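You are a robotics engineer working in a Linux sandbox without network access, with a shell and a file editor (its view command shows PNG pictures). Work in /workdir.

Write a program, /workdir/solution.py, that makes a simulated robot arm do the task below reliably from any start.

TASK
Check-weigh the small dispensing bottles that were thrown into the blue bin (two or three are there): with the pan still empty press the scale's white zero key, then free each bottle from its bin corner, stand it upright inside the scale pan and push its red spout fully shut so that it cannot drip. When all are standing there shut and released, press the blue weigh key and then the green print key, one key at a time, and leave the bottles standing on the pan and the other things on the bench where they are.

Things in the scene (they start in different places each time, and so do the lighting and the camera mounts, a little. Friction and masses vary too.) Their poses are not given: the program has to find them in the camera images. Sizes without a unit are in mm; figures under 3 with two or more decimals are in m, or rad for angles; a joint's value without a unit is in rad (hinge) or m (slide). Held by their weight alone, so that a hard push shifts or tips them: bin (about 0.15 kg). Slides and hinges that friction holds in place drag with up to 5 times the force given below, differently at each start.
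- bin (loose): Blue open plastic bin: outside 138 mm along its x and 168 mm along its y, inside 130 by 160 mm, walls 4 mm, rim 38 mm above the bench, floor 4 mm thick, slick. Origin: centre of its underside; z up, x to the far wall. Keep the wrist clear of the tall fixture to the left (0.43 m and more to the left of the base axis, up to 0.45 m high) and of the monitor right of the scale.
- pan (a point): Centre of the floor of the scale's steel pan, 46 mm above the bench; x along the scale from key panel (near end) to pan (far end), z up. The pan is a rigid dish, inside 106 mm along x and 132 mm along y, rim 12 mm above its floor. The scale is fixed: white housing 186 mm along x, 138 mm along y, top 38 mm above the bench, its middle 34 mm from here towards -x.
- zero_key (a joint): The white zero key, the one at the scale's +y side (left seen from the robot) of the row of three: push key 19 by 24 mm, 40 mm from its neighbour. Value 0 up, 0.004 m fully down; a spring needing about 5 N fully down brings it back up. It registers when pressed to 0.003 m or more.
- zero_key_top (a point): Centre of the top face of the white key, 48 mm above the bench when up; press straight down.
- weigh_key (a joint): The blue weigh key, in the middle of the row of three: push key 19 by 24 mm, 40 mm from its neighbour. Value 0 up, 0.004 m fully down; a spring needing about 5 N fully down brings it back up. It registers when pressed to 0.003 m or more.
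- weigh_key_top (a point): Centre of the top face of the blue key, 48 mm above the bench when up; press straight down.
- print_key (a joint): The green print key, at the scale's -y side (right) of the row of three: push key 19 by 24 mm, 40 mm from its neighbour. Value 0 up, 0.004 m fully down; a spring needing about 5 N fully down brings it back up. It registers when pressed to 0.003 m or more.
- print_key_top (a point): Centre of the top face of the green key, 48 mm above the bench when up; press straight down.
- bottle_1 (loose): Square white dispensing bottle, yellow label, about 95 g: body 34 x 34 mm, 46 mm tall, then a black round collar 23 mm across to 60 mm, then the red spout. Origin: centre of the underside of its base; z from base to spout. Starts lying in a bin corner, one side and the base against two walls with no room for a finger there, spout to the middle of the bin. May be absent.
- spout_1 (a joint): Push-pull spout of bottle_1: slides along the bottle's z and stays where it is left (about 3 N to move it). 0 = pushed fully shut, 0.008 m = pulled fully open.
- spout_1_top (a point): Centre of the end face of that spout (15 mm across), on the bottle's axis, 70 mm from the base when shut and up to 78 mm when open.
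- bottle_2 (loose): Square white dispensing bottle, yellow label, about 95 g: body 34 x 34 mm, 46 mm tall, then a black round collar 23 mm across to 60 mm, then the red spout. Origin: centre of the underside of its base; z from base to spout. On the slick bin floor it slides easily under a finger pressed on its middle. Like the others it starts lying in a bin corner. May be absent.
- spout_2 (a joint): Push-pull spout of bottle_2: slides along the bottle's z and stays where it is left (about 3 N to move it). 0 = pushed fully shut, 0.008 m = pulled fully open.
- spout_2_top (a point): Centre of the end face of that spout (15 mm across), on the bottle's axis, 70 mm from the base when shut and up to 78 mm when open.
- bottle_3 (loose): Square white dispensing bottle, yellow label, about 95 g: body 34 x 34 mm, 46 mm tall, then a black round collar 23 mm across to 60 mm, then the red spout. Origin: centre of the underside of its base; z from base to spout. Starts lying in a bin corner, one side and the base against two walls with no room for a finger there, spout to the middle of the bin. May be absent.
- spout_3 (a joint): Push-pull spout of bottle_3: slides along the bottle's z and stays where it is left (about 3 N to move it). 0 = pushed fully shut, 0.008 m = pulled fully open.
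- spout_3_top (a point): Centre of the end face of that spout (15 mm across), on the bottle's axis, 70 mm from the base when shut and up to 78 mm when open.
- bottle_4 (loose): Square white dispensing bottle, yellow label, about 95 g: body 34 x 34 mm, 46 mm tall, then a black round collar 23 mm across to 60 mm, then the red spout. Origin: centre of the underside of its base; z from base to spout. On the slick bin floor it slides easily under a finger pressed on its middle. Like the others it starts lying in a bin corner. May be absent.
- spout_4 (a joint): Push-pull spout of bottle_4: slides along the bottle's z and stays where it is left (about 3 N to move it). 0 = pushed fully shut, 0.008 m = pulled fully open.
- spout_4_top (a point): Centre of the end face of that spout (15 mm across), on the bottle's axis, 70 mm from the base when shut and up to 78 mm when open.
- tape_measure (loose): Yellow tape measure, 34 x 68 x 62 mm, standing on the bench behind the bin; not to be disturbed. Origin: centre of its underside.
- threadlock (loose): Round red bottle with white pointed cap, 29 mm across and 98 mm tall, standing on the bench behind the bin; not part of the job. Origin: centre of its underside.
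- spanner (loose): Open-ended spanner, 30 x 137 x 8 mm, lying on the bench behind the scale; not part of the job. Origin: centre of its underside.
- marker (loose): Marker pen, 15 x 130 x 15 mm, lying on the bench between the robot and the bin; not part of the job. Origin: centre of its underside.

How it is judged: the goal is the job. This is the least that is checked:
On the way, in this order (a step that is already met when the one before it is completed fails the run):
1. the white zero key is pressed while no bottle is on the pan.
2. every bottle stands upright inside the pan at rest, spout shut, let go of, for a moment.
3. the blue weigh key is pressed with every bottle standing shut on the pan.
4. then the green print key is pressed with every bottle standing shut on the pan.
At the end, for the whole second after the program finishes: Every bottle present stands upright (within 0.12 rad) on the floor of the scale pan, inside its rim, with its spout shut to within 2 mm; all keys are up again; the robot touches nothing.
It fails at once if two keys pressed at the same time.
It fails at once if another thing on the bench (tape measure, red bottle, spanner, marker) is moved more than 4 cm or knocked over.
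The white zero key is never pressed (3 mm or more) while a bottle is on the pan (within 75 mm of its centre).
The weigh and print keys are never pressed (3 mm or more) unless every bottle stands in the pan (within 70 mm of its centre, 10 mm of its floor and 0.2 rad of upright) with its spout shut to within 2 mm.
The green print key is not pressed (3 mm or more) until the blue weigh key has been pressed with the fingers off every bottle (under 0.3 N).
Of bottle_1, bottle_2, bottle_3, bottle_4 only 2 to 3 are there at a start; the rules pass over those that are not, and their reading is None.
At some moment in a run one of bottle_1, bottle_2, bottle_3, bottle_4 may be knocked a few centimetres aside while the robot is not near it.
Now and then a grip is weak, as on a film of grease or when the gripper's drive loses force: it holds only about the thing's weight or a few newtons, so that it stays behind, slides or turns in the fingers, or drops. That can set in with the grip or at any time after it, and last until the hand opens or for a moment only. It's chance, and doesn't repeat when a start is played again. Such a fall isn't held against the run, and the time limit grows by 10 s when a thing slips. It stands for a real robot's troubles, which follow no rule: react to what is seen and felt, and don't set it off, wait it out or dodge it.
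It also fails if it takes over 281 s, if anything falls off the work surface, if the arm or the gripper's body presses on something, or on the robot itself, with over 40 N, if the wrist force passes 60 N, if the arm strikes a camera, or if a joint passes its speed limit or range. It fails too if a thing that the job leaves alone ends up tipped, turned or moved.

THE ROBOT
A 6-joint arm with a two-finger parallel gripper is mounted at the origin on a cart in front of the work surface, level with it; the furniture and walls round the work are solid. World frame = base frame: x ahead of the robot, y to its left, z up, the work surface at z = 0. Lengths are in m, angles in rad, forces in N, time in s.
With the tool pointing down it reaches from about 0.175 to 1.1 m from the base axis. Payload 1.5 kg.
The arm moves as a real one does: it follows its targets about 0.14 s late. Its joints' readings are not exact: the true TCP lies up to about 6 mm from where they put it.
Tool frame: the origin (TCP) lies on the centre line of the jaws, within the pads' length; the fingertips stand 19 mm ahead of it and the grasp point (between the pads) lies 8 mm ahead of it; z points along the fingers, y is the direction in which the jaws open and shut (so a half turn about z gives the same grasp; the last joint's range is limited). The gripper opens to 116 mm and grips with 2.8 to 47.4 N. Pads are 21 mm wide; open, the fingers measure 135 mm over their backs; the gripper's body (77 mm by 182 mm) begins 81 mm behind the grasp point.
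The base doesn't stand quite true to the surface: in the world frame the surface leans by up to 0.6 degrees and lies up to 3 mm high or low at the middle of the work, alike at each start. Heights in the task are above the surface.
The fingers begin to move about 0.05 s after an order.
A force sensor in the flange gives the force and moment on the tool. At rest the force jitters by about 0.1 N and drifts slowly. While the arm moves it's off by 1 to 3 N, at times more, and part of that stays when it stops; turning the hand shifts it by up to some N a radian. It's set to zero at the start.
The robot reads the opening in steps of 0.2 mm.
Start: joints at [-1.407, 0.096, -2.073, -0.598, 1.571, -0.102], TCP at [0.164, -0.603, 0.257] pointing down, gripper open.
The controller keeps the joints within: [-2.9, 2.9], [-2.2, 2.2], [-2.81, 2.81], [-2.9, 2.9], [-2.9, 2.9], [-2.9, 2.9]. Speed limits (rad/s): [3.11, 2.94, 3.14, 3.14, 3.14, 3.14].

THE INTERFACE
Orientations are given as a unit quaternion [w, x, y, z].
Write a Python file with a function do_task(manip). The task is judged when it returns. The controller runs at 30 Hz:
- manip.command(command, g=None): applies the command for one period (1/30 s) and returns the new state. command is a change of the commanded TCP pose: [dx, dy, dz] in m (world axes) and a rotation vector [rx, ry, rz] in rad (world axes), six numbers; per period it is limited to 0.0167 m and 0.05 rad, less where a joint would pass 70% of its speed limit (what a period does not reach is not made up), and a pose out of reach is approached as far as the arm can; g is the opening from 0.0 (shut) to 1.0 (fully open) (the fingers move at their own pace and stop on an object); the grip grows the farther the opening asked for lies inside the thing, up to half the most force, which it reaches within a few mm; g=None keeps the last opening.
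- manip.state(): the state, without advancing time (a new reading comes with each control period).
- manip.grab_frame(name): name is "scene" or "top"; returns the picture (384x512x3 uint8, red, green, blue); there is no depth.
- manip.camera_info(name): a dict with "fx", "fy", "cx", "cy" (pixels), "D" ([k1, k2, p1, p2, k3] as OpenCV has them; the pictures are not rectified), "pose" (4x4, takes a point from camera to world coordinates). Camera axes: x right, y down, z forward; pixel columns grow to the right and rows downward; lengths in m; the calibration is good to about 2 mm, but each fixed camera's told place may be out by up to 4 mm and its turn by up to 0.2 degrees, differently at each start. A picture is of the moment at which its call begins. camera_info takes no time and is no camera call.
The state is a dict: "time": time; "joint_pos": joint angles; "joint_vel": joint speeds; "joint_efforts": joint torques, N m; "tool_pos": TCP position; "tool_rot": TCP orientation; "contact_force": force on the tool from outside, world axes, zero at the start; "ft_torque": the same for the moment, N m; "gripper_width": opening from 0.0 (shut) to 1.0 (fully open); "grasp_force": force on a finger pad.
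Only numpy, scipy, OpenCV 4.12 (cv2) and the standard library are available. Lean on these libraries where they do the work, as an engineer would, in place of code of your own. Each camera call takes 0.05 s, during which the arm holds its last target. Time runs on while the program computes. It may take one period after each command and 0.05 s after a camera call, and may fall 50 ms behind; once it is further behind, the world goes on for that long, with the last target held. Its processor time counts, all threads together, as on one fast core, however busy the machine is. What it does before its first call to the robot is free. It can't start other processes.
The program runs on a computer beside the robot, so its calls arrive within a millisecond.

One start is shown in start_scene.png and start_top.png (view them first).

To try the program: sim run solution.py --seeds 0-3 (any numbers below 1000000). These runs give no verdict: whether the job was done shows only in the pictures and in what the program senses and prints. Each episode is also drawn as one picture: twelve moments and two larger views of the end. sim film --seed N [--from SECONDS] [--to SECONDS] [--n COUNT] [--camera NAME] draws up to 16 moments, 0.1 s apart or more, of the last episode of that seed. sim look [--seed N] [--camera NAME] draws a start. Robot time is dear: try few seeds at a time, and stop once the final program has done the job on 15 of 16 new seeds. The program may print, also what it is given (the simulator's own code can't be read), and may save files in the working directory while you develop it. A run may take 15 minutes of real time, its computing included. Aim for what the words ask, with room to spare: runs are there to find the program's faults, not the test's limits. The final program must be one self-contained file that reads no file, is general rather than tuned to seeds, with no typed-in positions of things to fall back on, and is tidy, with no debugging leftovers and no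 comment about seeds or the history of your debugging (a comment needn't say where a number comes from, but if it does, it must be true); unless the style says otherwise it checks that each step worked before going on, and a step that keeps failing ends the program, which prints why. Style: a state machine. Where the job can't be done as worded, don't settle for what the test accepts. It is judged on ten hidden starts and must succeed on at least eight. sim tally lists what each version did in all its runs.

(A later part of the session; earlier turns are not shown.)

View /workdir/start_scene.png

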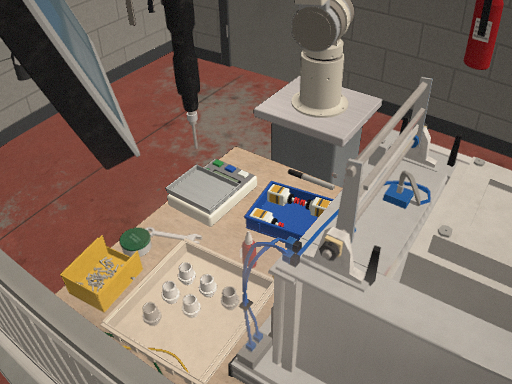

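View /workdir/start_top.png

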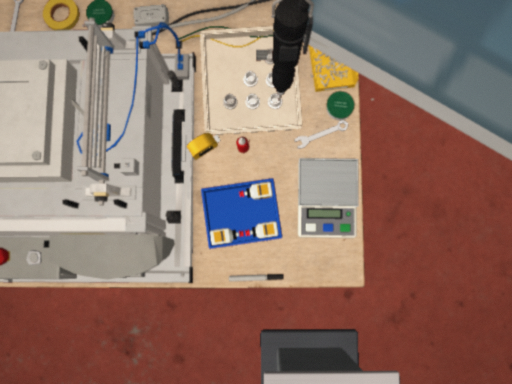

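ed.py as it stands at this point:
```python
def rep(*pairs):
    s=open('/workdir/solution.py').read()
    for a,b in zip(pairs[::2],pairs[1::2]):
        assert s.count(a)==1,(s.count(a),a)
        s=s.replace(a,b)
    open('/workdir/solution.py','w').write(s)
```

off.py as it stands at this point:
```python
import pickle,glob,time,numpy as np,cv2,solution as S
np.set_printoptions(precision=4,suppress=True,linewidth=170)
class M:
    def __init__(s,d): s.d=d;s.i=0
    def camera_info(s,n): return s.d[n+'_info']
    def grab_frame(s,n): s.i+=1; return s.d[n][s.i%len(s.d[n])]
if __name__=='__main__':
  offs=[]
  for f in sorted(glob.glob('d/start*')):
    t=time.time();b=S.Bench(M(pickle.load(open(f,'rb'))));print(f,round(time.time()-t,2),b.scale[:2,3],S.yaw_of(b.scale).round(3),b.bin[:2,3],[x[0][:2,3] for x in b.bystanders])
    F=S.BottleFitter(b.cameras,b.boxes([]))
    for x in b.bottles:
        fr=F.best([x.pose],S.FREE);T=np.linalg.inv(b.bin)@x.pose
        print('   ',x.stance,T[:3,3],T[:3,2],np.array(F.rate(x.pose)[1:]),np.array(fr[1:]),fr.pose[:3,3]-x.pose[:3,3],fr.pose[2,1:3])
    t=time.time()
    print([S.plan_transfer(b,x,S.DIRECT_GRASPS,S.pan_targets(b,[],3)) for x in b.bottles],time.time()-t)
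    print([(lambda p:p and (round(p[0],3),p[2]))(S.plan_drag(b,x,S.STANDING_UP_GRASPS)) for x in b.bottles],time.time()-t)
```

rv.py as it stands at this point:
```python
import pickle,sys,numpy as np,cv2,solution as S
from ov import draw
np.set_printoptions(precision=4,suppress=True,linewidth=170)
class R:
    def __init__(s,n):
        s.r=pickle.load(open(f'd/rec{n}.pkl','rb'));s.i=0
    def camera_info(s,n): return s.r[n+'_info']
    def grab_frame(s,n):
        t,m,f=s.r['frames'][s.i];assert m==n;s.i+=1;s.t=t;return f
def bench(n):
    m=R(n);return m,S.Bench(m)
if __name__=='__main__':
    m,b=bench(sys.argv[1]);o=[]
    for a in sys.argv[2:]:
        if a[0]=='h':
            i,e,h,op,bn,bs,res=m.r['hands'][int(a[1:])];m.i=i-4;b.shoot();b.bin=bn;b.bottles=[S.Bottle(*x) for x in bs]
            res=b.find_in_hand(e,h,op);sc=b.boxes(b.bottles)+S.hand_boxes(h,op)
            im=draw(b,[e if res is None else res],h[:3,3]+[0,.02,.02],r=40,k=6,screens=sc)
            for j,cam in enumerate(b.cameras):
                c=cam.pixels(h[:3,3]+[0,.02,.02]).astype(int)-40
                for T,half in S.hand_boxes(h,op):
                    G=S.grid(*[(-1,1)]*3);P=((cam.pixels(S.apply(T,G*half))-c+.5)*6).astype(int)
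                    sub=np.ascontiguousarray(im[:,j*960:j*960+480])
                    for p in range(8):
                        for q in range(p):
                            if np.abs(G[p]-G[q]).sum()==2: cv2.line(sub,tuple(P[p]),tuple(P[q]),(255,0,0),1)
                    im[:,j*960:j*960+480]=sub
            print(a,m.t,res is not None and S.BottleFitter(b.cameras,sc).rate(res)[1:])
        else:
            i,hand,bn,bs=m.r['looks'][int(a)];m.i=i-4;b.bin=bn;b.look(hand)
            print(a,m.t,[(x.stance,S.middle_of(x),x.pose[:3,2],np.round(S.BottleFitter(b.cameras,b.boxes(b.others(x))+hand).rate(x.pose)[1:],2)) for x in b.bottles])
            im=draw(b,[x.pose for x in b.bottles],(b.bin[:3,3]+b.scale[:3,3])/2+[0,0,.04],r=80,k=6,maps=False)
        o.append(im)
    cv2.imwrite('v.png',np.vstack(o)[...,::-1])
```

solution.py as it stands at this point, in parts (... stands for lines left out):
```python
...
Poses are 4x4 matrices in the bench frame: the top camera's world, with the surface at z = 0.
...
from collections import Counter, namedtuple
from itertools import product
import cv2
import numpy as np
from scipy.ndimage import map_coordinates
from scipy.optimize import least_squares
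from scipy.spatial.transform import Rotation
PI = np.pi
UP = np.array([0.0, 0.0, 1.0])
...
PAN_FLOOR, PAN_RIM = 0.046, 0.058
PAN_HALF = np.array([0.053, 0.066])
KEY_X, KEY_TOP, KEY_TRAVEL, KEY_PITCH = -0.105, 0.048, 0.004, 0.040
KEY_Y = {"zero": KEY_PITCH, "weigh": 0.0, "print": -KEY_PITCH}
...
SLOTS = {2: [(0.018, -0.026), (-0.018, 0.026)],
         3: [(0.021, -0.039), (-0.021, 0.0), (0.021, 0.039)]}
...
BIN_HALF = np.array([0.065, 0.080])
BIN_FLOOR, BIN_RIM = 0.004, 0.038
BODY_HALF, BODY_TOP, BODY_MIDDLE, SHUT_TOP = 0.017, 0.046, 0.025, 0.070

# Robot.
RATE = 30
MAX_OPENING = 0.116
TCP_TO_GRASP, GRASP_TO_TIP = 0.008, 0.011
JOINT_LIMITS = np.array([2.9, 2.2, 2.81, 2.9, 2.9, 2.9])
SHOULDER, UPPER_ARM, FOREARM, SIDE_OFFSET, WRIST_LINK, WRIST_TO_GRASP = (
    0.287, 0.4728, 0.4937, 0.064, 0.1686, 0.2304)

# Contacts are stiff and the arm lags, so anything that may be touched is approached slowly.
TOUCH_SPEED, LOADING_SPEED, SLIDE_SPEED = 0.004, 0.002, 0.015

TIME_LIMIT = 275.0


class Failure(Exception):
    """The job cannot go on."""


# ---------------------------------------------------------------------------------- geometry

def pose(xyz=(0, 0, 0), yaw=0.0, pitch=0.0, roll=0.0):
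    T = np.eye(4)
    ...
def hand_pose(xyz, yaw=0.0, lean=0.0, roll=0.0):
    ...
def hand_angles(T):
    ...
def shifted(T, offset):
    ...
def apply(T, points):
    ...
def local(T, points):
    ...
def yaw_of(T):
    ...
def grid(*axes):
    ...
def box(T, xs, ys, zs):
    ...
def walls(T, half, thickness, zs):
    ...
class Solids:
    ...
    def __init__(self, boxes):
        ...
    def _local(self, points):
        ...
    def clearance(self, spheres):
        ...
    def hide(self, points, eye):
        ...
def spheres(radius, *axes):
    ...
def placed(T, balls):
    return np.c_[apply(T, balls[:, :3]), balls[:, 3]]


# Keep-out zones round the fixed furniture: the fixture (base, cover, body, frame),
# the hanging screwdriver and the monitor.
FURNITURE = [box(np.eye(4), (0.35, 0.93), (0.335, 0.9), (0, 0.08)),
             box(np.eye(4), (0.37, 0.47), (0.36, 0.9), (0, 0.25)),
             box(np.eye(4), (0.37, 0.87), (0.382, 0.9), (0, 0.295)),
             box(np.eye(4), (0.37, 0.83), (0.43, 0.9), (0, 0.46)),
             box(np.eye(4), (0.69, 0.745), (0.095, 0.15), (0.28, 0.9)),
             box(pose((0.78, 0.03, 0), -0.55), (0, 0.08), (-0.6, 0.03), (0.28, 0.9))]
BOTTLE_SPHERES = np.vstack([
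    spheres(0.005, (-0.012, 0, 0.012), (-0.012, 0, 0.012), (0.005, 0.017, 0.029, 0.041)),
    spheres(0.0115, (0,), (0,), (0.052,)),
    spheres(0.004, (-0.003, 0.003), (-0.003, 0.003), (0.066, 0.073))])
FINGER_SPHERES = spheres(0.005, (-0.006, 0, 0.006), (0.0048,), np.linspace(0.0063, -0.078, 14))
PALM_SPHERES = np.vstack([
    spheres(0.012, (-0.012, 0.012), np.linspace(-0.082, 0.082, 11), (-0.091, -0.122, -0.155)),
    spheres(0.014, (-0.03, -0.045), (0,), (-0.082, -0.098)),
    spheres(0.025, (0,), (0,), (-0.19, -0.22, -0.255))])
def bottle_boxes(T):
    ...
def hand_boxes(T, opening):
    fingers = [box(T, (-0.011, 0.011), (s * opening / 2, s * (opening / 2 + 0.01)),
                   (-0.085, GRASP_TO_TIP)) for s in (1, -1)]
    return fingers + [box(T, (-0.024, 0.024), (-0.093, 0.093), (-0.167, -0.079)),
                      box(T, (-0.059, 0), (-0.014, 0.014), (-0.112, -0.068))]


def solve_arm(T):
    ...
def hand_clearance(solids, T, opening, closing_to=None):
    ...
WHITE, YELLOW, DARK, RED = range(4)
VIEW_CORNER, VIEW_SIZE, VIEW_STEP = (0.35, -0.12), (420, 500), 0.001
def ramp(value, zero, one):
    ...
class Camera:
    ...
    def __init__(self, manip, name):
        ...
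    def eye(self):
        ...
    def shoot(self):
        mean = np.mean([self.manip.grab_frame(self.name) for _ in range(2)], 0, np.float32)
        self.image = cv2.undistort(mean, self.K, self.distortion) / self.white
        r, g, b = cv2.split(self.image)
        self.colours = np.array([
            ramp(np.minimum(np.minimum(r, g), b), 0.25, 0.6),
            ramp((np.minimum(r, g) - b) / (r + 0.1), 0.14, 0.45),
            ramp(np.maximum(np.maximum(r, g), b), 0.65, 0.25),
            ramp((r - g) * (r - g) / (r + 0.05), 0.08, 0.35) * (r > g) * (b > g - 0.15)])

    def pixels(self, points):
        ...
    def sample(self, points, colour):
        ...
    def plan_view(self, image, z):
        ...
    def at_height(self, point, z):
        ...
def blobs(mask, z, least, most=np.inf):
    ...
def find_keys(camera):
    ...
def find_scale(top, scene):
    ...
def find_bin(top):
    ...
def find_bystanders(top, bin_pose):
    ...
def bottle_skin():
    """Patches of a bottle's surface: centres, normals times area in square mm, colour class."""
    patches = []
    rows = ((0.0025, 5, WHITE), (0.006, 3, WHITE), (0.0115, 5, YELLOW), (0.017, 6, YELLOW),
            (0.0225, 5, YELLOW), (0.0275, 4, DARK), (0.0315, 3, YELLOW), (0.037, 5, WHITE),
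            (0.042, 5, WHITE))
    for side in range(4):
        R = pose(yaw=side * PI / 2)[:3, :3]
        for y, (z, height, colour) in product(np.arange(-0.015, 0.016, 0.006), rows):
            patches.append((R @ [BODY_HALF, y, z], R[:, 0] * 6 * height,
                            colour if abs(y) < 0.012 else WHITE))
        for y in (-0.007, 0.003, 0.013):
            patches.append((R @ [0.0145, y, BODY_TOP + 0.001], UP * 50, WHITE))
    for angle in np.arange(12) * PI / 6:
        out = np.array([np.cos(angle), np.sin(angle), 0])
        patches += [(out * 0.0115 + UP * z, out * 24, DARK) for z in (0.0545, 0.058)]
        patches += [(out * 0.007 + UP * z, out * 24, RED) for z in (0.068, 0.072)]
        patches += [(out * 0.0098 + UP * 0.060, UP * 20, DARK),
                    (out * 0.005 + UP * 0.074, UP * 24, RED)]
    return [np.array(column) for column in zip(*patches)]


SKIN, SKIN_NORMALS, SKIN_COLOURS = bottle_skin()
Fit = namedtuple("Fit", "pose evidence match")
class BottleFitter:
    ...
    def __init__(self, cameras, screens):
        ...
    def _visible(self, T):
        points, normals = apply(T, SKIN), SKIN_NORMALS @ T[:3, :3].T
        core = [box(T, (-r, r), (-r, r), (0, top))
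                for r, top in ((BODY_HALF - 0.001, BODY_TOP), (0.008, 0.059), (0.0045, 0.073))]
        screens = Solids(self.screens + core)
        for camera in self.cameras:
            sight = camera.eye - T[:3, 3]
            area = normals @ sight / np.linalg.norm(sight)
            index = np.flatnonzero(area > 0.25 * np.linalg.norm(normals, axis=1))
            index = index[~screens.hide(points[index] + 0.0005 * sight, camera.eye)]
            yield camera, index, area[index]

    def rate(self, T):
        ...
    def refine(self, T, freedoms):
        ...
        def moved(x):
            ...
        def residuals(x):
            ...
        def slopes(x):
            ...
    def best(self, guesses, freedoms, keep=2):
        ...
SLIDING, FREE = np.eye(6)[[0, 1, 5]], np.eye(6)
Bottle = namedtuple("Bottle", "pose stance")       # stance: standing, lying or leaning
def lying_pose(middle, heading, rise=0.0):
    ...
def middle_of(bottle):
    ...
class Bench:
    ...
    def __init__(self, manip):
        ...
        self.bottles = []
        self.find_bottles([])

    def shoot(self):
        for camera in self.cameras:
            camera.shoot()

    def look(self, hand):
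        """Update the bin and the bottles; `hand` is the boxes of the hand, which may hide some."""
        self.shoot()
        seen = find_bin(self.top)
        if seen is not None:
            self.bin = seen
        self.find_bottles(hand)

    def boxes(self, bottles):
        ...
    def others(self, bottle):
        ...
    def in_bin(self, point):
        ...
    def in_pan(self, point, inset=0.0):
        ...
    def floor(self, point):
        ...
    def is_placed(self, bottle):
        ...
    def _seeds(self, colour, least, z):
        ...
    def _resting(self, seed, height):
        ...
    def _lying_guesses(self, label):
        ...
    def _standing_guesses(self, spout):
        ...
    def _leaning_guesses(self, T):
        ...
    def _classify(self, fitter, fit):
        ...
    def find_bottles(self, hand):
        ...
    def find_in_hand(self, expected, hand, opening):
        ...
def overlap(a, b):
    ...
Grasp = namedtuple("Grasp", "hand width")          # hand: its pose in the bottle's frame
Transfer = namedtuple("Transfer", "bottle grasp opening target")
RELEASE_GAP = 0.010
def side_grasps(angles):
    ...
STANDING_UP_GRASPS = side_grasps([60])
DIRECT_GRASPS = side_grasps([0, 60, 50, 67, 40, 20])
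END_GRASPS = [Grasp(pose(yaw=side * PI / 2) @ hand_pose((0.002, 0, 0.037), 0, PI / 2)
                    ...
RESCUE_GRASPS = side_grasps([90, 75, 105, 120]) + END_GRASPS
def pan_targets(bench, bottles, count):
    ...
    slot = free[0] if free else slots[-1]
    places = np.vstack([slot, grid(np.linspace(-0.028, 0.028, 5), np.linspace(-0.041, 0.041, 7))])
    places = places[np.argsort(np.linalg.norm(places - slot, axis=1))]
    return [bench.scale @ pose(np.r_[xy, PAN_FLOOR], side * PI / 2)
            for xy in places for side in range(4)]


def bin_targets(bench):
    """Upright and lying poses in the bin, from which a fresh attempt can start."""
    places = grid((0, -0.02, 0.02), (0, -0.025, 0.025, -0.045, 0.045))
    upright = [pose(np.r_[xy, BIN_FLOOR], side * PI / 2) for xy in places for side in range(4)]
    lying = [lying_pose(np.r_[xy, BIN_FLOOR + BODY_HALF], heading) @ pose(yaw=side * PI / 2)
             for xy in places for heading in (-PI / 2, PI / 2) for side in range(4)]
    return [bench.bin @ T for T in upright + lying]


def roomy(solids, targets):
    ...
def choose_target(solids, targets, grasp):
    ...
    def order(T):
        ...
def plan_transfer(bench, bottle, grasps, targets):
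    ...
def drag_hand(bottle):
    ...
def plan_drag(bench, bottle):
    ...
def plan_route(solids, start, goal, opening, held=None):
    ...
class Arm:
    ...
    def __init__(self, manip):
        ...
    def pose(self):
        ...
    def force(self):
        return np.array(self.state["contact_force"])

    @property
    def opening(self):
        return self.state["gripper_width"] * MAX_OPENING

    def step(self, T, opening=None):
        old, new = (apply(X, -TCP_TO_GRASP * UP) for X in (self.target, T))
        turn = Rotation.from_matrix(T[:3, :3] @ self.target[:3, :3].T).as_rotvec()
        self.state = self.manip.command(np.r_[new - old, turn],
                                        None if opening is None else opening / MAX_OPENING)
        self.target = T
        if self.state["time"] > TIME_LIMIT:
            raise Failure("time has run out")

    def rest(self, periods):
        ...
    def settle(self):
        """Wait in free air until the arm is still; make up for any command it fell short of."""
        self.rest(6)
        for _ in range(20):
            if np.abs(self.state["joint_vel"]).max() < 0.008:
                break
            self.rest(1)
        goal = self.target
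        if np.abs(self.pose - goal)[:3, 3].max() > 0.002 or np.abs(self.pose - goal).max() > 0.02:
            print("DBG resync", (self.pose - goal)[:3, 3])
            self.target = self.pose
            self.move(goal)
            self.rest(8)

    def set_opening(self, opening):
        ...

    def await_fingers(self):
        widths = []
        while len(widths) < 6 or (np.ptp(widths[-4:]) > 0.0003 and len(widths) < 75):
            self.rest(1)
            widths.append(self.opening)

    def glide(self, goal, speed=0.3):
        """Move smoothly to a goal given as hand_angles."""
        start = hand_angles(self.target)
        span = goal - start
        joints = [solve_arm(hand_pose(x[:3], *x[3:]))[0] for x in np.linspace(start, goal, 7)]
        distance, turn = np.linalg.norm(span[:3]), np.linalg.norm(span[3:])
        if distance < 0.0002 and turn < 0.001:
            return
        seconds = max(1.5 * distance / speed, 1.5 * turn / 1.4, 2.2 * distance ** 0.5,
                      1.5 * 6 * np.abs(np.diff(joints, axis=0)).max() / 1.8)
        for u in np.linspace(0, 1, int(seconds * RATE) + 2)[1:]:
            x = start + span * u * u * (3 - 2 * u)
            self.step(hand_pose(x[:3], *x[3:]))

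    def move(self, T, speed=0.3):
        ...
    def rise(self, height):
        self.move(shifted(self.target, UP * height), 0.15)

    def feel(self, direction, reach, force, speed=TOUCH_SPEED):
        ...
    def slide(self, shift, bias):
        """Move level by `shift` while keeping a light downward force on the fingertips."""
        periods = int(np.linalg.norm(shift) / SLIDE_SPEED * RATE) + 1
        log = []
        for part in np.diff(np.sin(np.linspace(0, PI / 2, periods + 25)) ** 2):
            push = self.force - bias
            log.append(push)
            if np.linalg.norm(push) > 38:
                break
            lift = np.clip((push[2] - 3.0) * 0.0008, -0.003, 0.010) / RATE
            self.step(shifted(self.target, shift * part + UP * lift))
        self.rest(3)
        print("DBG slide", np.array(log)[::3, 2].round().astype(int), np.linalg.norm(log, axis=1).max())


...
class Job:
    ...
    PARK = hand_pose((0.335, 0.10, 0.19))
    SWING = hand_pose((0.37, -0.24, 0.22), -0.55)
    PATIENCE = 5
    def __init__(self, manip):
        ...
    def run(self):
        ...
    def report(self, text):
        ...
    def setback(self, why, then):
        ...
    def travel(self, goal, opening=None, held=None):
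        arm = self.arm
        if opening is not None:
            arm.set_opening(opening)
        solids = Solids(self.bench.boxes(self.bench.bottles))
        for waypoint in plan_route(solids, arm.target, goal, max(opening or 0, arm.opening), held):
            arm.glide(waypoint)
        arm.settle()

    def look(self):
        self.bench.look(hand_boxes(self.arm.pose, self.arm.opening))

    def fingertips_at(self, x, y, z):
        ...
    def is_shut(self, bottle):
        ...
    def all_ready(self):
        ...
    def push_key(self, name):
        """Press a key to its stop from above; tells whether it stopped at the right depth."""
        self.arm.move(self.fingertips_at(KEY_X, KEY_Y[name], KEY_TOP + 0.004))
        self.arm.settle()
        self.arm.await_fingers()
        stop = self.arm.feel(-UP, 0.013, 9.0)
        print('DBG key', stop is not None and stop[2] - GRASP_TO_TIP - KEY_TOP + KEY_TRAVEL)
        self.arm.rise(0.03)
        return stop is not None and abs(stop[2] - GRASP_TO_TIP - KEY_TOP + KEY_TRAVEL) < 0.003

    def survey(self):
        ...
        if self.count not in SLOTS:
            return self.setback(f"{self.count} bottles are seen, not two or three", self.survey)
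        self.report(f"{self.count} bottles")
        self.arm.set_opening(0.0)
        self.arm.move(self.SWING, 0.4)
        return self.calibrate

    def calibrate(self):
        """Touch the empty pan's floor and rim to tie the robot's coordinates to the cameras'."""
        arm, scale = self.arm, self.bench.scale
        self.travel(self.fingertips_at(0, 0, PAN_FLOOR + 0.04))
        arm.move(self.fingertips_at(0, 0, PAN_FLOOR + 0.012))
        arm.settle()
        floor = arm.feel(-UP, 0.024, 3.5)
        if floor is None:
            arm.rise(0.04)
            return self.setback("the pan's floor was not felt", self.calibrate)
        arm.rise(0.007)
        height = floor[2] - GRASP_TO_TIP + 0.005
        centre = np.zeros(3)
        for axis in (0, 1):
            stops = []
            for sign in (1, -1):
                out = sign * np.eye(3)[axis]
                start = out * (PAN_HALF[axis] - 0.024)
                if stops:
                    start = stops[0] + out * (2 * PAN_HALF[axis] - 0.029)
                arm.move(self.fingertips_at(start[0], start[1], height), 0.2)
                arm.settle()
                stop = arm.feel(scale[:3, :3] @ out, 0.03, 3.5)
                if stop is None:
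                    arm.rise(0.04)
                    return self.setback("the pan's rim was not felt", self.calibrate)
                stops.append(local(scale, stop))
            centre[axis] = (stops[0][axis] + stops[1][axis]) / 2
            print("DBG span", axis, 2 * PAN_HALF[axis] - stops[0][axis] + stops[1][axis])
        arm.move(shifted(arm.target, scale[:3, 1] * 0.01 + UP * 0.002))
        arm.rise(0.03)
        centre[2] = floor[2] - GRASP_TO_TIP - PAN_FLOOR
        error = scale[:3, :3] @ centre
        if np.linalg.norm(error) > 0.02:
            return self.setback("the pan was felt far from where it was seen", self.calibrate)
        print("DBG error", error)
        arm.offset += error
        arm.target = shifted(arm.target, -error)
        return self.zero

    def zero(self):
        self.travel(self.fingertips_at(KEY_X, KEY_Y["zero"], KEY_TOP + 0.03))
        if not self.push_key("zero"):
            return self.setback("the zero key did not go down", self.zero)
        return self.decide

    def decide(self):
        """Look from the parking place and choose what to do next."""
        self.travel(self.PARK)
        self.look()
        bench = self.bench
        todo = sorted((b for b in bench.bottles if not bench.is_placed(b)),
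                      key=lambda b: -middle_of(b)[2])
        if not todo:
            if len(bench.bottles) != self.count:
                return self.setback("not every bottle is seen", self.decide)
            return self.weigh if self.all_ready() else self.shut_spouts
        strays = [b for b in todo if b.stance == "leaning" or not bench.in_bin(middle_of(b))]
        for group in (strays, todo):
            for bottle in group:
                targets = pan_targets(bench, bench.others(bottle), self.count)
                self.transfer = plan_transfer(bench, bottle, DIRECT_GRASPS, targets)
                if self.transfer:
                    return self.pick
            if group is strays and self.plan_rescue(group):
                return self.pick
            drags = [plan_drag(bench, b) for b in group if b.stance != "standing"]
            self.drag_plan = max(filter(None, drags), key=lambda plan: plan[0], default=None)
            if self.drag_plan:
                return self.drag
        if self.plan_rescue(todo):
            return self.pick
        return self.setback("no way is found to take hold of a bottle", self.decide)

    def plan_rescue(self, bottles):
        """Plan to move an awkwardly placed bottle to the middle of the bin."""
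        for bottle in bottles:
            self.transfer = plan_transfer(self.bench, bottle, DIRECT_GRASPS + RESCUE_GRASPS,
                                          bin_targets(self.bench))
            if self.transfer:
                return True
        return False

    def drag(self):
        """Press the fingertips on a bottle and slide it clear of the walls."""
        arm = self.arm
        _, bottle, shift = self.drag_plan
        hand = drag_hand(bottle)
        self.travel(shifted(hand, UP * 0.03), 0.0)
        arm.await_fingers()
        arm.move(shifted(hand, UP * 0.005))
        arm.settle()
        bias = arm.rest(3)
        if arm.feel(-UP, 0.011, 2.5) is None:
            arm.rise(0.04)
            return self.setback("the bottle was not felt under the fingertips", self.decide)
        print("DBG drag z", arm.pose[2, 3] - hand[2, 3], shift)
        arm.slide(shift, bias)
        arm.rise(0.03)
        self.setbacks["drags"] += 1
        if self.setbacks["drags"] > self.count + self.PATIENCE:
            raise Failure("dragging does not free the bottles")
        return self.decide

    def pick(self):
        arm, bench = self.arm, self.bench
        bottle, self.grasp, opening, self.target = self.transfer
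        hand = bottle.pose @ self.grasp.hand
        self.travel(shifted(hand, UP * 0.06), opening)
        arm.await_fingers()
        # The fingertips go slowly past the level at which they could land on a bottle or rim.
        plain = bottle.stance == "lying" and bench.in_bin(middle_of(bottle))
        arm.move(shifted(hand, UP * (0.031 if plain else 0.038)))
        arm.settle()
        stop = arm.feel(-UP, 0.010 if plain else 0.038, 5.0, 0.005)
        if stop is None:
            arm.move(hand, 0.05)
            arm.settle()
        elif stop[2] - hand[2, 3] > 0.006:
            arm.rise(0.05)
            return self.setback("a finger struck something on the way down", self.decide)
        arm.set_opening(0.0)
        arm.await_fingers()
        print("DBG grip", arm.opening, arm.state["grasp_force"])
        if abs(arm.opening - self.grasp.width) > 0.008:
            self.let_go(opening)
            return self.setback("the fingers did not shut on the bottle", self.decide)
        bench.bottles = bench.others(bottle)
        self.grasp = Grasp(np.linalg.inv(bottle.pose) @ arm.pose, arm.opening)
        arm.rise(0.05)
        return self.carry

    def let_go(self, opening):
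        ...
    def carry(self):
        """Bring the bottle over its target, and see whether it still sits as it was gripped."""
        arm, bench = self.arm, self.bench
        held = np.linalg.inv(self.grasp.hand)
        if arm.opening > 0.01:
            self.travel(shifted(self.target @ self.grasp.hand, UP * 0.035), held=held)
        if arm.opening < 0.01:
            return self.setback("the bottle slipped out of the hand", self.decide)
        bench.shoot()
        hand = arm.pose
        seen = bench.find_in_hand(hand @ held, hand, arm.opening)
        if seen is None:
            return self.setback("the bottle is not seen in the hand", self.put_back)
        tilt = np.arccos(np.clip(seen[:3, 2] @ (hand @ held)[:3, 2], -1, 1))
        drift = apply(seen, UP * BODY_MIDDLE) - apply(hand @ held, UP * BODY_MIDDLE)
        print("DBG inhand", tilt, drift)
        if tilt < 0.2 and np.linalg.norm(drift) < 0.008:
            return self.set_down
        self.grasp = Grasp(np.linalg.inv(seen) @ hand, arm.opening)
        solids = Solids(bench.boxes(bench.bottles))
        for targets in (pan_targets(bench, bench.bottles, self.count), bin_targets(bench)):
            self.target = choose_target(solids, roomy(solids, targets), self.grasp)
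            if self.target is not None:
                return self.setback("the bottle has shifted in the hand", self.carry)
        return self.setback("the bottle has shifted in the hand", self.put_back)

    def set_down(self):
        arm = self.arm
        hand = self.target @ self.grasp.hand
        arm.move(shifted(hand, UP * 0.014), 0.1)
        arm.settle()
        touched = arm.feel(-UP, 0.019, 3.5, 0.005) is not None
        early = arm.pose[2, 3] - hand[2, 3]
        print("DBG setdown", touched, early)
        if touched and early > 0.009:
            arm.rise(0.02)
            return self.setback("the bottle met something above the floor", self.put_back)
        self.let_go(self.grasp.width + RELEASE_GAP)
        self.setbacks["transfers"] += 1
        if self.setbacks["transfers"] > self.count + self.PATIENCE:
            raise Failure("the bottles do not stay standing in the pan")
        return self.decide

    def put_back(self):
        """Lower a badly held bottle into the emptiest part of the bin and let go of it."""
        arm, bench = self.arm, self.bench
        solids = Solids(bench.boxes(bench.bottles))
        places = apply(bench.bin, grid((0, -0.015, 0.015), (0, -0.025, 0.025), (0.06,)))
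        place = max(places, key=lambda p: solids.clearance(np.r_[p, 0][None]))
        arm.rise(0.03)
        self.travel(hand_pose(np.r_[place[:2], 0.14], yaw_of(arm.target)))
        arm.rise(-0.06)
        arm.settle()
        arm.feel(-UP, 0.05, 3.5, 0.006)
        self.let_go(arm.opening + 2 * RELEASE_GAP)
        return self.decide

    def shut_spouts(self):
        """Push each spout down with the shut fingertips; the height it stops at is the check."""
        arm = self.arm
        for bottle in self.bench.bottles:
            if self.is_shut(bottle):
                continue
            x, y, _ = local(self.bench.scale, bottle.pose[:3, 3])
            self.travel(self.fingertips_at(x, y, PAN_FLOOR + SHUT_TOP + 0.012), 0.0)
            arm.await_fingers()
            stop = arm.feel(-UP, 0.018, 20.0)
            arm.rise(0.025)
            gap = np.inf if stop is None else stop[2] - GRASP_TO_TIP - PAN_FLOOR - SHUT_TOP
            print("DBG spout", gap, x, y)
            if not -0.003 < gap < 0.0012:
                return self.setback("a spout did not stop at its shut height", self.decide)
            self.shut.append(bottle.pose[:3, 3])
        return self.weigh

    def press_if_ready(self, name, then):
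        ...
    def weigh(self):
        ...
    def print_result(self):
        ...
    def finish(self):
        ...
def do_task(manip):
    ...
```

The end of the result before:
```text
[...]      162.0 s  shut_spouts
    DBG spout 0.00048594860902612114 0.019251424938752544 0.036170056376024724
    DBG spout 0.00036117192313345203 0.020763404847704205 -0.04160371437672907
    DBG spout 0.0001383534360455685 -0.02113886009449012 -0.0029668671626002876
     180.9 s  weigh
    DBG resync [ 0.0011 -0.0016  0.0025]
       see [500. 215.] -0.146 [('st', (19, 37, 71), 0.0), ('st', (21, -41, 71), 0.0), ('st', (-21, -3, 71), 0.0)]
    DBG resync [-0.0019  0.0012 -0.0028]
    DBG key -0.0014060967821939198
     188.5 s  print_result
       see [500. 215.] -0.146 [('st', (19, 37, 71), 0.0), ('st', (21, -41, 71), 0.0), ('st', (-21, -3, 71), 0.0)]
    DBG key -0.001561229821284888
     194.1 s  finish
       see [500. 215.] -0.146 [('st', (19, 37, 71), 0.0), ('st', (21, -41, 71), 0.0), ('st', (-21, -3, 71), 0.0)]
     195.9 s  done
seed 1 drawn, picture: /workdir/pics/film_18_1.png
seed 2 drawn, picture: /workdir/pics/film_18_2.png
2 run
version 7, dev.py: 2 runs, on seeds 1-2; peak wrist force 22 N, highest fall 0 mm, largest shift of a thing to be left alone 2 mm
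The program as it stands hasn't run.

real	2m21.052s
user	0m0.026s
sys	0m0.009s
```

```bash
cd /workdir; python3 -c "
import pickle,numpy as np,solution as S
np.set_printoptions(precision=4,suppress=True,linewidth=170)
r=pickle.load(open('d/rec17893.pkl','rb'))
st=[s for s in r['states'] if 45.5<s['time']<54]
for s in st[::6]: print(round(s['time'],2),s['tool_pos'],(s['contact_force']).round(1),round(s['gripper_width']*116,1))"; sim film --seed 2 --from 46 --to 61 --n 16 --camera scene
```

```text
45.53 [0.4509 0.2321 0.1098] [-2.5  0.3 -0.2] 43.9
45.73 [0.4688 0.2489 0.1007] [-2.   0.8 -0.3] 43.9
45.93 [0.4761 0.2559 0.0969] [-2.5  1.3  0.2] 43.9
46.13 [0.4786 0.2571 0.0976] [-2.5  1.1  0.5] 43.9
46.33 [0.4798 0.2572 0.0975] [-2.8  1.  -0.1] 43.9
46.53 [0.4801 0.2572 0.0974] [-2.2  0.9  0.2] 43.9
46.73 [0.4796 0.2572 0.0934] [-2.7  1.   0.8] 43.9
46.93 [0.4797 0.2572 0.0754] [-1.4  0.5 -0. ] 43.9
47.13 [0.4792 0.2571 0.0667] [-2.5  1.3 -0.1] 43.9
47.33 [0.4799 0.2572 0.0674] [-2.4  1.2  0.5] 43.9
47.53 [0.4801 0.2573 0.0677] [-2.4  0.8  0.2] 43.9
47.73 [0.4806 0.2574 0.0683] [-2.4  1.3  0.2] 43.9
47.93 [0.4807 0.2574 0.0669] [-2.5  1.7  0.4] 43.9
48.13 [0.4805 0.2573 0.0653] [-2.2  1.2  0.4] 43.9
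48.33 [0.4802 0.2573 0.064 ] [-1.9  1.1  0.4] 43.9
48.53 [0.48   0.2572 0.0629] [-2.1  1.   0.7] 43.9
48.73 [0.4806 0.2574 0.0622] [-2.4  1.2  0.7] 43.9
48.93 [0.4804 0.2573 0.0611] [-2.2  1.5  0.3] 43.9
49.13 [0.4801 0.2573 0.06  ] [-2.2  1.5  0.6] 43.9
49.33 [0.4799 0.2572 0.0589] [-2.1  1.4  0.4] 43.9
49.53 [0.4807 0.2574 0.0577] [-2.1  1.   0.8] 43.9
49.73 [0.4805 0.2573 0.0504] [-1.8  1.6  0.6] 43.9
49.93 [0.48   0.2573 0.0407] [-2.   1.1  0.1] 43.9
50.13 [0.48   0.2573 0.0371] [-2.4  1.2  0.6] 43.9
50.33 [0.4802 0.2573 0.0373] [-2.3  1.3  0.6] 41.2
50.53 [0.4802 0.2573 0.0373] [-2.3  1.2  0.5] 33.9
50.73 [0.4812 0.2575 0.0413] [-2.5  0.8 -2.5] 33.9
50.93 [0.485  0.2581 0.0675] [-1.8  0.  -1.2] 33.9
51.13 [0.4851 0.2579 0.0879] [-2.1  2.2 -0.5] 33.9
51.33 [0.4774 0.2512 0.088 ] [-2.5  0.9 -1.7] 33.9
51.53 [0.4795 0.2553 0.1081] [-2.4  1.8 -1.4] 33.9
51.73 [0.4814 0.2593 0.1215] [-2.5  2.6 -0.5] 33.9
51.93 [0.484  0.2463 0.1201] [-2.5  2.5 -1.3] 33.9
52.13 [0.4985 0.2165 0.1233] [-1.2  1.7 -0.6] 33.9
52.33 [0.5189 0.1719 0.1235] [-2.4  1.5 -2.7] 33.9
52.53 [0.5418 0.1208 0.123 ] [-2.1  1.6 -1.9] 33.9
52.73 [0.5644 0.0698 0.122 ] [-3.1  1.4 -1.6] 33.9
52.93 [0.5836 0.026  0.1207] [-1.8  0.6 -1.9] 33.9
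53.13 [ 0.5966 -0.0037  0.1195] [-1.6  1.7 -1.6] 33.9
53.33 [ 0.6015 -0.0139  0.1193] [-2.8  1.5 -2.1] 33.9
53.53 [ 0.6027 -0.0146  0.1195] [-2.4  2.  -2.6] 33.9
53.93 [ 0.6023 -0.0152  0.1155] [-2.5  1.8 -2. ] 33.9
picture: /workdir/pics/part_1_2.png
```

View /workdir/pics/part_1_2.png

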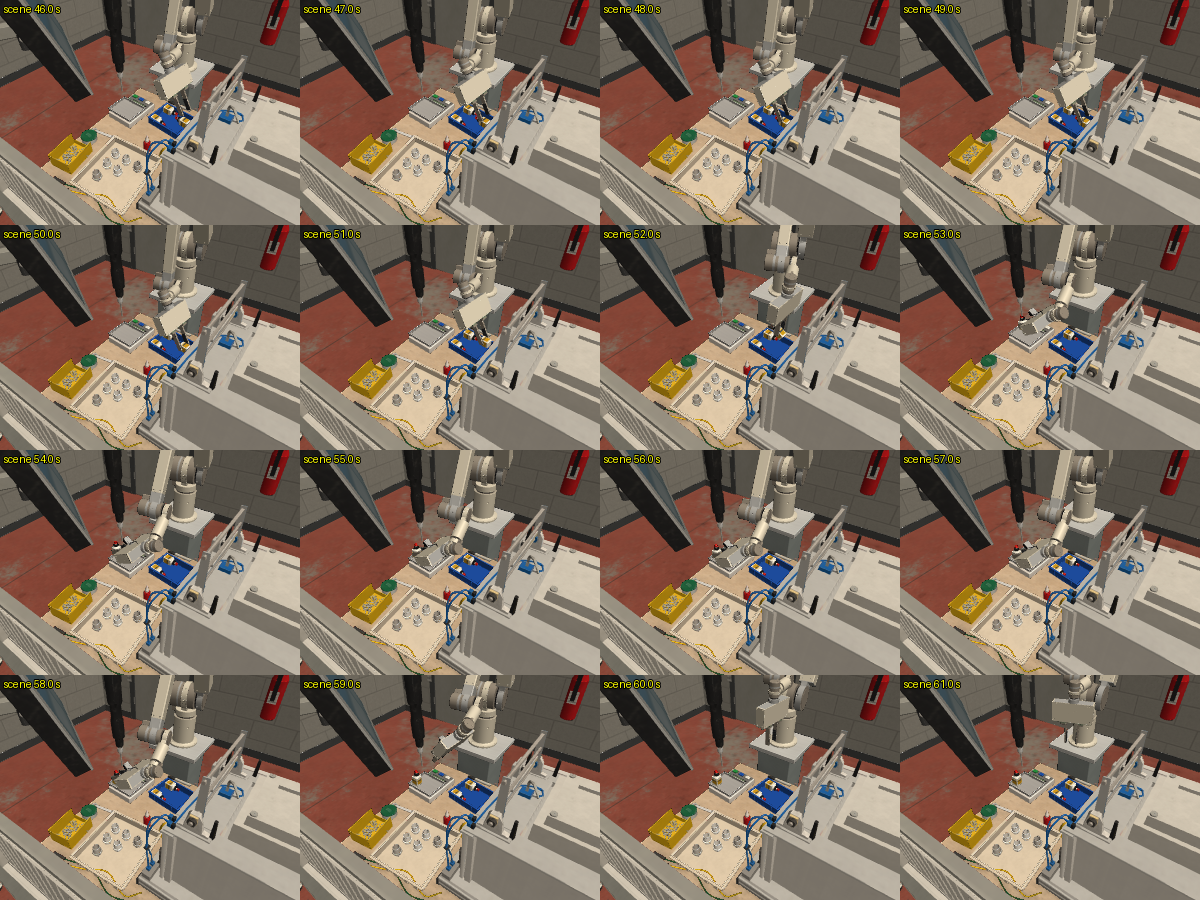

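```bash
cd /workdir; python3 - <<'E'
from ed import rep
s=open('solution.py').read()
a=s.index("    def calibrate(self)");b=s.index("    def zero(self)")
s=s[:a]+'''    def calibrate(self):
        """Touch the empty pan's floor and rim to tie the robot's coordinates to the cameras'."""
        arm, scale = self.arm, self.bench.scale
        self.travel(self.fingertips_at(0, 0, PAN_FLOOR + 0.04))
        arm.approach(self.fingertips_at(0, 0, PAN_FLOOR + 0.012))
        stop = arm.feel(-UP, 0.024, 3.5)
        if stop is None:
            arm.rise(0.04)
            return self.setback("the pan's floor was not felt", self.calibrate)
        error = UP * (stop[2] - GRASP_TO_TIP - PAN_FLOOR)
        arm.rise(0.007)
        for axis in (0, 1):
            out, expected = np.eye(3)[axis], PAN_HALF[axis] - SHUT_TIPS_HALF[axis]
            start = out * (expected - 0.015) + UP * (PAN_FLOOR + error[2] + 0.005)
            arm.approach(self.fingertips_at(*start))
            stop = arm.feel(scale[:3, axis], 0.03, 3.5)
            if stop is None:
                arm.rise(0.04)
                return self.setback("the pan's rim was not felt", self.calibrate)
            error += scale[:3, axis] * (local(scale, stop)[axis] - expected)
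        arm.move(shifted(arm.target, UP * 0.002 - scale[:3, 1] * 0.01))
        arm.rise(0.03)
        print("DBG error", error)
        arm.correct(error)
        return self.zero

'''+s[b:]
a=s.index("        strays = [b for");b=s.index("    def drag(self)")
s=s[:a]+'''        strays = [b for b in todo if b.stance == "leaning" or not bench.in_bin(middle_of(b))]
        return (self.choose_action(strays, True) or self.choose_action(todo, False)
                or self.setback("no way is found to take hold of a bottle", self.decide))

    def choose_action(self, bottles, astray):
        """Straight to the pan if possible, else by way of the bin's middle, else drag one free."""
        bench = self.bench
        for bottle in bottles:
            targets = pan_targets(bench, bench.others(bottle), self.count)
            self.transfer = plan_transfer(bench, bottle, DIRECT_GRASPS, targets)
            if self.transfer:
                return self.pick
        for bottle in bottles:
            grasps = DIRECT_GRASPS + (RESCUE_GRASPS if astray else [])
            self.transfer = plan_transfer(bench, bottle, grasps, bin_targets(bench, astray))
            if self.transfer:
                return self.pick
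        drags = [plan_drag(bench, b) for b in bottles if b.stance != "standing"]
        self.drag_plan = max(filter(None, drags), key=lambda plan: plan[0], default=None)
        if self.drag_plan:
            return self.drag
        return None if astray else self.choose_action(bottles, True)

'''+s[b:]
open('solution.py','w').write(s)
rep("JOINT_LIMITS =","SHUT_TIPS_HALF = (0.0105, 0.009)\nJOINT_LIMITS =",
"\nTIME_LIMIT = 275.0\n","",
"""        if self.state["time"] > TIME_LIMIT:
            raise Failure("time has run out")
""","",
"""def bin_targets(bench):
    \"\"\"Upright and lying poses in the bin, from which a fresh attempt can start.\"\"\"""",
"""def bin_targets(bench, may_lie=True):
    \"\"\"Upright and lying poses in the bin, from which a fresh attempt can start.\"\"\"""",
"for T in upright + lying]","for T in upright + (lying if may_lie else [])]",
"""             box(np.eye(4), (0.69, 0.745), (0.095, 0.15), (0.28, 0.9)),
""","""             box(np.eye(4), (0.709, 0.727), (0.116, 0.134), (0.28, 0.35)),
             box(np.eye(4), (0.69, 0.745), (0.095, 0.15), (0.35, 0.9)),
""",
"""box(T, (-0.024, 0.024), (-0.093, 0.093), (-0.167, -0.079)),
                      box(T, (-0.059, 0), (-0.014, 0.014), (-0.112, -0.068))]""",
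"""box(T, (-0.021, 0.021), (-0.092, 0.092), (-0.17, -0.085)),
                      box(T, (-0.056, 0), (-0.013, 0.013), (-0.112, -0.078))]""",
"0.14, 0.45)","0.14, 0.37)",
"for z in (0.068, 0.072)]","for z in (0.068, 0.071)]","UP * 0.074, UP * 24","UP * 0.073, UP * 24","(0.0045, 0.073)","(0.0045, 0.072)",
"""    def look(self, hand):
        \"\"\"Update the bin and the bottles; `hand` is the boxes of the hand, which may hide some.\"\"\"""",
"""    def look(self, hand, most):
        \"\"\"Update the bin and the bottles; `hand` is the boxes of the hand, which may hide some.\"\"\"""",
"        self.find_bottles(hand)\n","        self.find_bottles(hand)\n        del self.bottles[most:]\n",
"self.bench.look(hand_boxes(self.arm.pose, self.arm.opening))","self.bench.look(hand_boxes(self.arm.pose, self.arm.opening), self.count)",
"""        if np.abs(self.pose - goal)[:3, 3].max() > 0.002 or np.abs(self.pose - goal).max() > 0.02:""",
"""        if np.abs(self.pose - goal)[:3, 3].max() > 0.004 or np.abs(self.pose - goal).max() > 0.02:""",
"""    def step(self, T, opening=None):""","""    def correct(self, error):
        \"\"\"Take account of having found things at `error` from where they were expected.\"\"\"
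        self.offset += error
        self.target = shifted(self.target, -error)

    def step(self, T, opening=None):""",
"""    def glide(self, goal, speed=0.3):
        \"\"\"Move smoothly to a goal given as hand_angles.\"\"\"""",
"""    def glide(self, goal, speed=0.3, holding=False):
        \"\"\"Move smoothly to a goal given as hand_angles; stop if what is held gets lost.\"\"\"""",
"2.2 * distance ** 0.5","2.8 * distance ** 0.5",
"""            x = start + span * u""","""            if holding and self.empty:
                return
            x = start + span * u""",
"""    def correct(self, error):""","""    @property
    def empty(self):
        return self.opening < 0.013

    def correct(self, error):""",
"""        self.move(shifted(self.target, UP * height), 0.15)
""","""        self.move(shifted(self.target, UP * height), 0.07)

    def approach(self, T):
        self.move(T, 0.08)
        self.settle()
""",
"lift = np.clip((push[2] - 3.0) * 0.0008, -0.003, 0.010) / RATE","lift = np.interp(push[2], (0, 3.5, 6.5, 20), (-0.004, 0, 0, 0.010)) / RATE",
"arm.glide(waypoint)","arm.glide(waypoint, holding=held is not None)",
"""        self.arm.move(self.fingertips_at(KEY_X, KEY_Y[name], KEY_TOP + 0.004))
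        self.arm.settle()
        self.arm.await_fingers()
""","""        self.arm.approach(self.fingertips_at(KEY_X, KEY_Y[name], KEY_TOP + 0.003))
""",
"""        self.travel(shifted(hand, UP * 0.03), 0.0)
        arm.await_fingers()
        arm.move(shifted(hand, UP * 0.005))
        arm.settle()
""","""        doubt = 0.005 if bottle.stance == "lying" else 0.02
        self.travel(shifted(hand, UP * (doubt + 0.02)), 0.0)
        arm.approach(shifted(hand, UP * doubt))
""",
"arm.feel(-UP, 0.011, 2.5)","arm.feel(-UP, doubt + 0.007, 2.5)",
"""        self.travel(shifted(hand, UP * 0.06), opening)
        arm.await_fingers()
""","""        self.travel(shifted(hand, UP * 0.055), opening)
""",
"""        arm.move(shifted(hand, UP * (0.031 if plain else 0.038)))
        arm.settle()
""","""        arm.approach(shifted(hand, UP * (0.031 if plain else 0.038)))
""",
"""            arm.move(hand, 0.05)
            arm.settle()
""","""            arm.approach(hand)
""",
"""        if arm.opening > 0.01:
            self.travel(shifted(self.target @ self.grasp.hand, UP * 0.035), held=held)
        if arm.opening < 0.01:
""","""        self.travel(shifted(self.target @ self.grasp.hand, UP * 0.035), held=held)
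        if arm.empty:
            arm.rise(max(0.165 - arm.target[2, 3], 0))
""",
"if tilt < 0.2 and np.linalg.norm(drift) < 0.008:","if tilt < 0.2 and np.all(np.abs(drift) < (0.007, 0.007, 0.009)):",
"""        arm.move(shifted(hand, UP * 0.014), 0.1)
        arm.settle()
""","""        arm.approach(shifted(hand, UP * 0.013))
""",
"""        arm.rise(-0.06)
        arm.settle()
""","""        arm.approach(shifted(arm.target, -UP * 0.06))
""",
"""SHUT_TOP + 0.012), 0.0)
            arm.await_fingers()
""","""SHUT_TOP + 0.03), 0.0)
            arm.approach(self.fingertips_at(x, y, PAN_FLOOR + SHUT_TOP + 0.011))
""",
"gap < 0.0012","gap < 0.0015",
"""        arm.settle()

    def look(self):""","""        arm.settle()
        if opening is not None and abs(arm.opening - opening) > 0.002:
            arm.await_fingers()

    def look(self):""")
E
sed -i 's/b.look(hand)/b.look(hand,3)/' rv.py
cat > plan_test.py <<'E'
import pickle,glob,time,numpy as np,solution as S,collections,sys
from off import M
rng=np.random.default_rng(0)
B=[S.Bench(M(pickle.load(open(f,'rb')))) for f in sorted(glob.glob('d/start*'))]
orig=[list(b.bottles) for b in B]
res=collections.Counter();tmax=0
for it in range(int(sys.argv[1])):
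    i=it%10;b=B[i];n=rng.integers(0,3)
    rest=[S.Bottle(b.scale@S.pose((*S.SLOTS[3][k],S.PAN_FLOOR)),'standing') for k in range(n)]+orig[i][:2-n]
    zone=['pan','bin','bench'][it//10%3]
    for _ in range(3000):
        p=np.array([rng.uniform(.45,.64),rng.uniform(-.05,.3),0]);p[2]=b.floor(p)
        if zone!=('pan' if b.in_pan(p) else 'bin' if b.in_bin(p) else 'bench'):continue
        st=rng.random()<.25
        T=S.pose(p,rng.uniform(0,6)) if st else S.lying_pose(p+S.UP*.017,rng.uniform(-3.14,3.14))
        if S.Solids(b.boxes(rest)).clearance(S.placed(S.shifted(T,S.UP*.001),S.BOTTLE_SPHERES))>0:break
    else: continue
    x=S.Bottle(T,'standing' if st else 'lying');b.bottles=rest+[x]
    j=S.Job.__new__(S.Job);j.bench=b;j.count=3;steps=[];t=time.time();hand=S.Job.PARK
    try:
      for k in range(12):
        todo=sorted((y for y in b.bottles if not b.is_placed(y)),key=lambda y:-S.middle_of(y)[2])
        if not todo:break
        strays=[y for y in todo if not b.in_bin(S.middle_of(y))];t=time.time()
        a=j.choose_action(strays,True) or j.choose_action(todo,False);tmax=max(tmax,time.time()-t)
        if a is None: steps.append('STUCK');break
        if a==j.drag:
            _,y,sh=j.drag_plan;new=S.Bottle(S.shifted(y.pose,sh),'lying');steps.append('d')
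            S.plan_route(S.Solids(b.boxes(b.bottles)),S.Job.PARK,S.shifted(S.drag_hand(y),S.UP*.025),0)
        else:
            y,g,o,T2=j.transfer;new=S.Bottle(T2,'standing' if T2[2,2]>.9 else 'lying');steps.append('P' if b.is_placed(new) else 'b'+new.stance[0])
            h=S.shifted(y.pose@g.hand,S.UP*.055);S.plan_route(S.Solids(b.boxes(b.bottles)),S.Job.PARK,h,o)
            h2=S.shifted(T2@g.hand,S.UP*.035);S.plan_route(S.Solids(b.boxes(b.others(y))),h,h2,g.width,np.linalg.inv(g.hand))
            S.plan_route(S.Solids(b.boxes(b.others(y))),S.shifted(h2,S.UP*.025),S.Job.PARK,o)
        b.bottles=b.others(y)+[new]
      else: steps.append('LOOP')
    except S.Failure as e: steps.append('NOROUTE')
    bad=steps and steps[-1] in('STUCK','LOOP','NOROUTE');res[zone,steps[-1] if bad else 'ok']+=1
    if bad or sum(s[0]=='b' for s in steps)>1: print(it,zone,n,x.stance,S.local(b.scale,S.middle_of(x)).round(3),T[:2,2].round(2),steps)
    res['via bin']+=any(s[0]=='b' for s in steps)
print(res,tmax)
E
OMP_NUM_THREADS=1 python3 plan_test.py 180
```

```text
6 pan 0 standing [0.019 0.033 0.071] [0. 0.] ['d', 'P', 'NOROUTE']
25 bench 1 lying [0.023 0.097 0.017] [-0.96  0.28] ['d', 'P', 'STUCK']
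26 bench 2 lying [-0.087  0.091  0.017] [-0.99 -0.14] ['d', 'P', 'NOROUTE']
31 pan 2 lying [-0.017  0.035  0.063] [ 1.   -0.07] ['STUCK']
39 pan 0 standing [-0.023 -0.016  0.071] [0. 0.] ['d', 'P', 'd', 'P', 'NOROUTE']
50 bench 2 lying [ 0.094 -0.023  0.017] [ 0.66 -0.75] ['P', 'NOROUTE']
51 bench 2 lying [0.018 0.143 0.017] [0.86 0.52] ['P', 'NOROUTE']
58 bench 1 standing [0.09  0.227 0.025] [0. 0.] ['d', 'P', 'STUCK']
59 bench 0 standing [-0.129  0.257  0.025] [0. 0.] ['d', 'P', 'd', 'P', 'STUCK']
64 pan 1 standing [0.015 0.037 0.071] [0. 0.] ['d', 'P', 'NOROUTE']
80 bench 1 lying [0.082 0.141 0.017] [0.33 0.95] ['d', 'P', 'NOROUTE']
92 pan 2 lying [0.019 0.038 0.063] [-0.91  0.41] ['STUCK']
93 pan 1 standing [-0.004  0.032  0.071] [0. 0.] ['d', 'P', 'NOROUTE']
102 bin 1 standing [-0.148  0.265  0.029] [0. 0.] ['d', 'P', 'STUCK']
120 pan 1 standing [0.009 0.025 0.071] [0. 0.] ['d', 'P', 'NOROUTE']
122 pan 2 lying [0.031 0.033 0.063] [ 0.07 -1.  ] ['STUCK']
128 pan 0 standing [0.003 0.043 0.071] [0. 0.] ['d', 'P', 'NOROUTE']
146 bench 1 lying [0.031 0.168 0.017] [-0.35  0.94] ['d', 'P', 'STUCK']
147 bench 1 lying [0.067 0.249 0.017] [-0.52 -0.85] ['d', 'P', 'STUCK']
151 pan 1 standing [0.02  0.027 0.071] [0. 0.] ['d', 'P', 'NOROUTE']
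153 pan 0 standing [0.006 0.039 0.071] [0. 0.] ['d', 'P', 'd', 'P', 'NOROUTE']
154 pan 2 lying [0.019 0.033 0.063] [-0.91  0.42] ['STUCK']
158 pan 1 standing [-0.021  0.033  0.071] [0. 0.] ['d', 'P', 'NOROUTE']
170 bench 0 lying [0.087 0.022 0.017] [0.99 0.1 ] ['P', 'NOROUTE']
179 bench 0 lying [-0.047  0.093  0.017] [ 0.93 -0.37] ['d', 'P', 'd', 'P', 'STUCK']
Counter({('bin', 'ok'): 59, ('bench', 'ok'): 49, ('pan', 'ok'): 47, 'via bin': 21, ('pan', 'NOROUTE'): 9, ('bench', 'STUCK'): 6, ('bench', 'NOROUTE'): 5, ('pan', 'STUCK'): 4, ('bin', 'STUCK'): 1}) 1.3388583660125732
```

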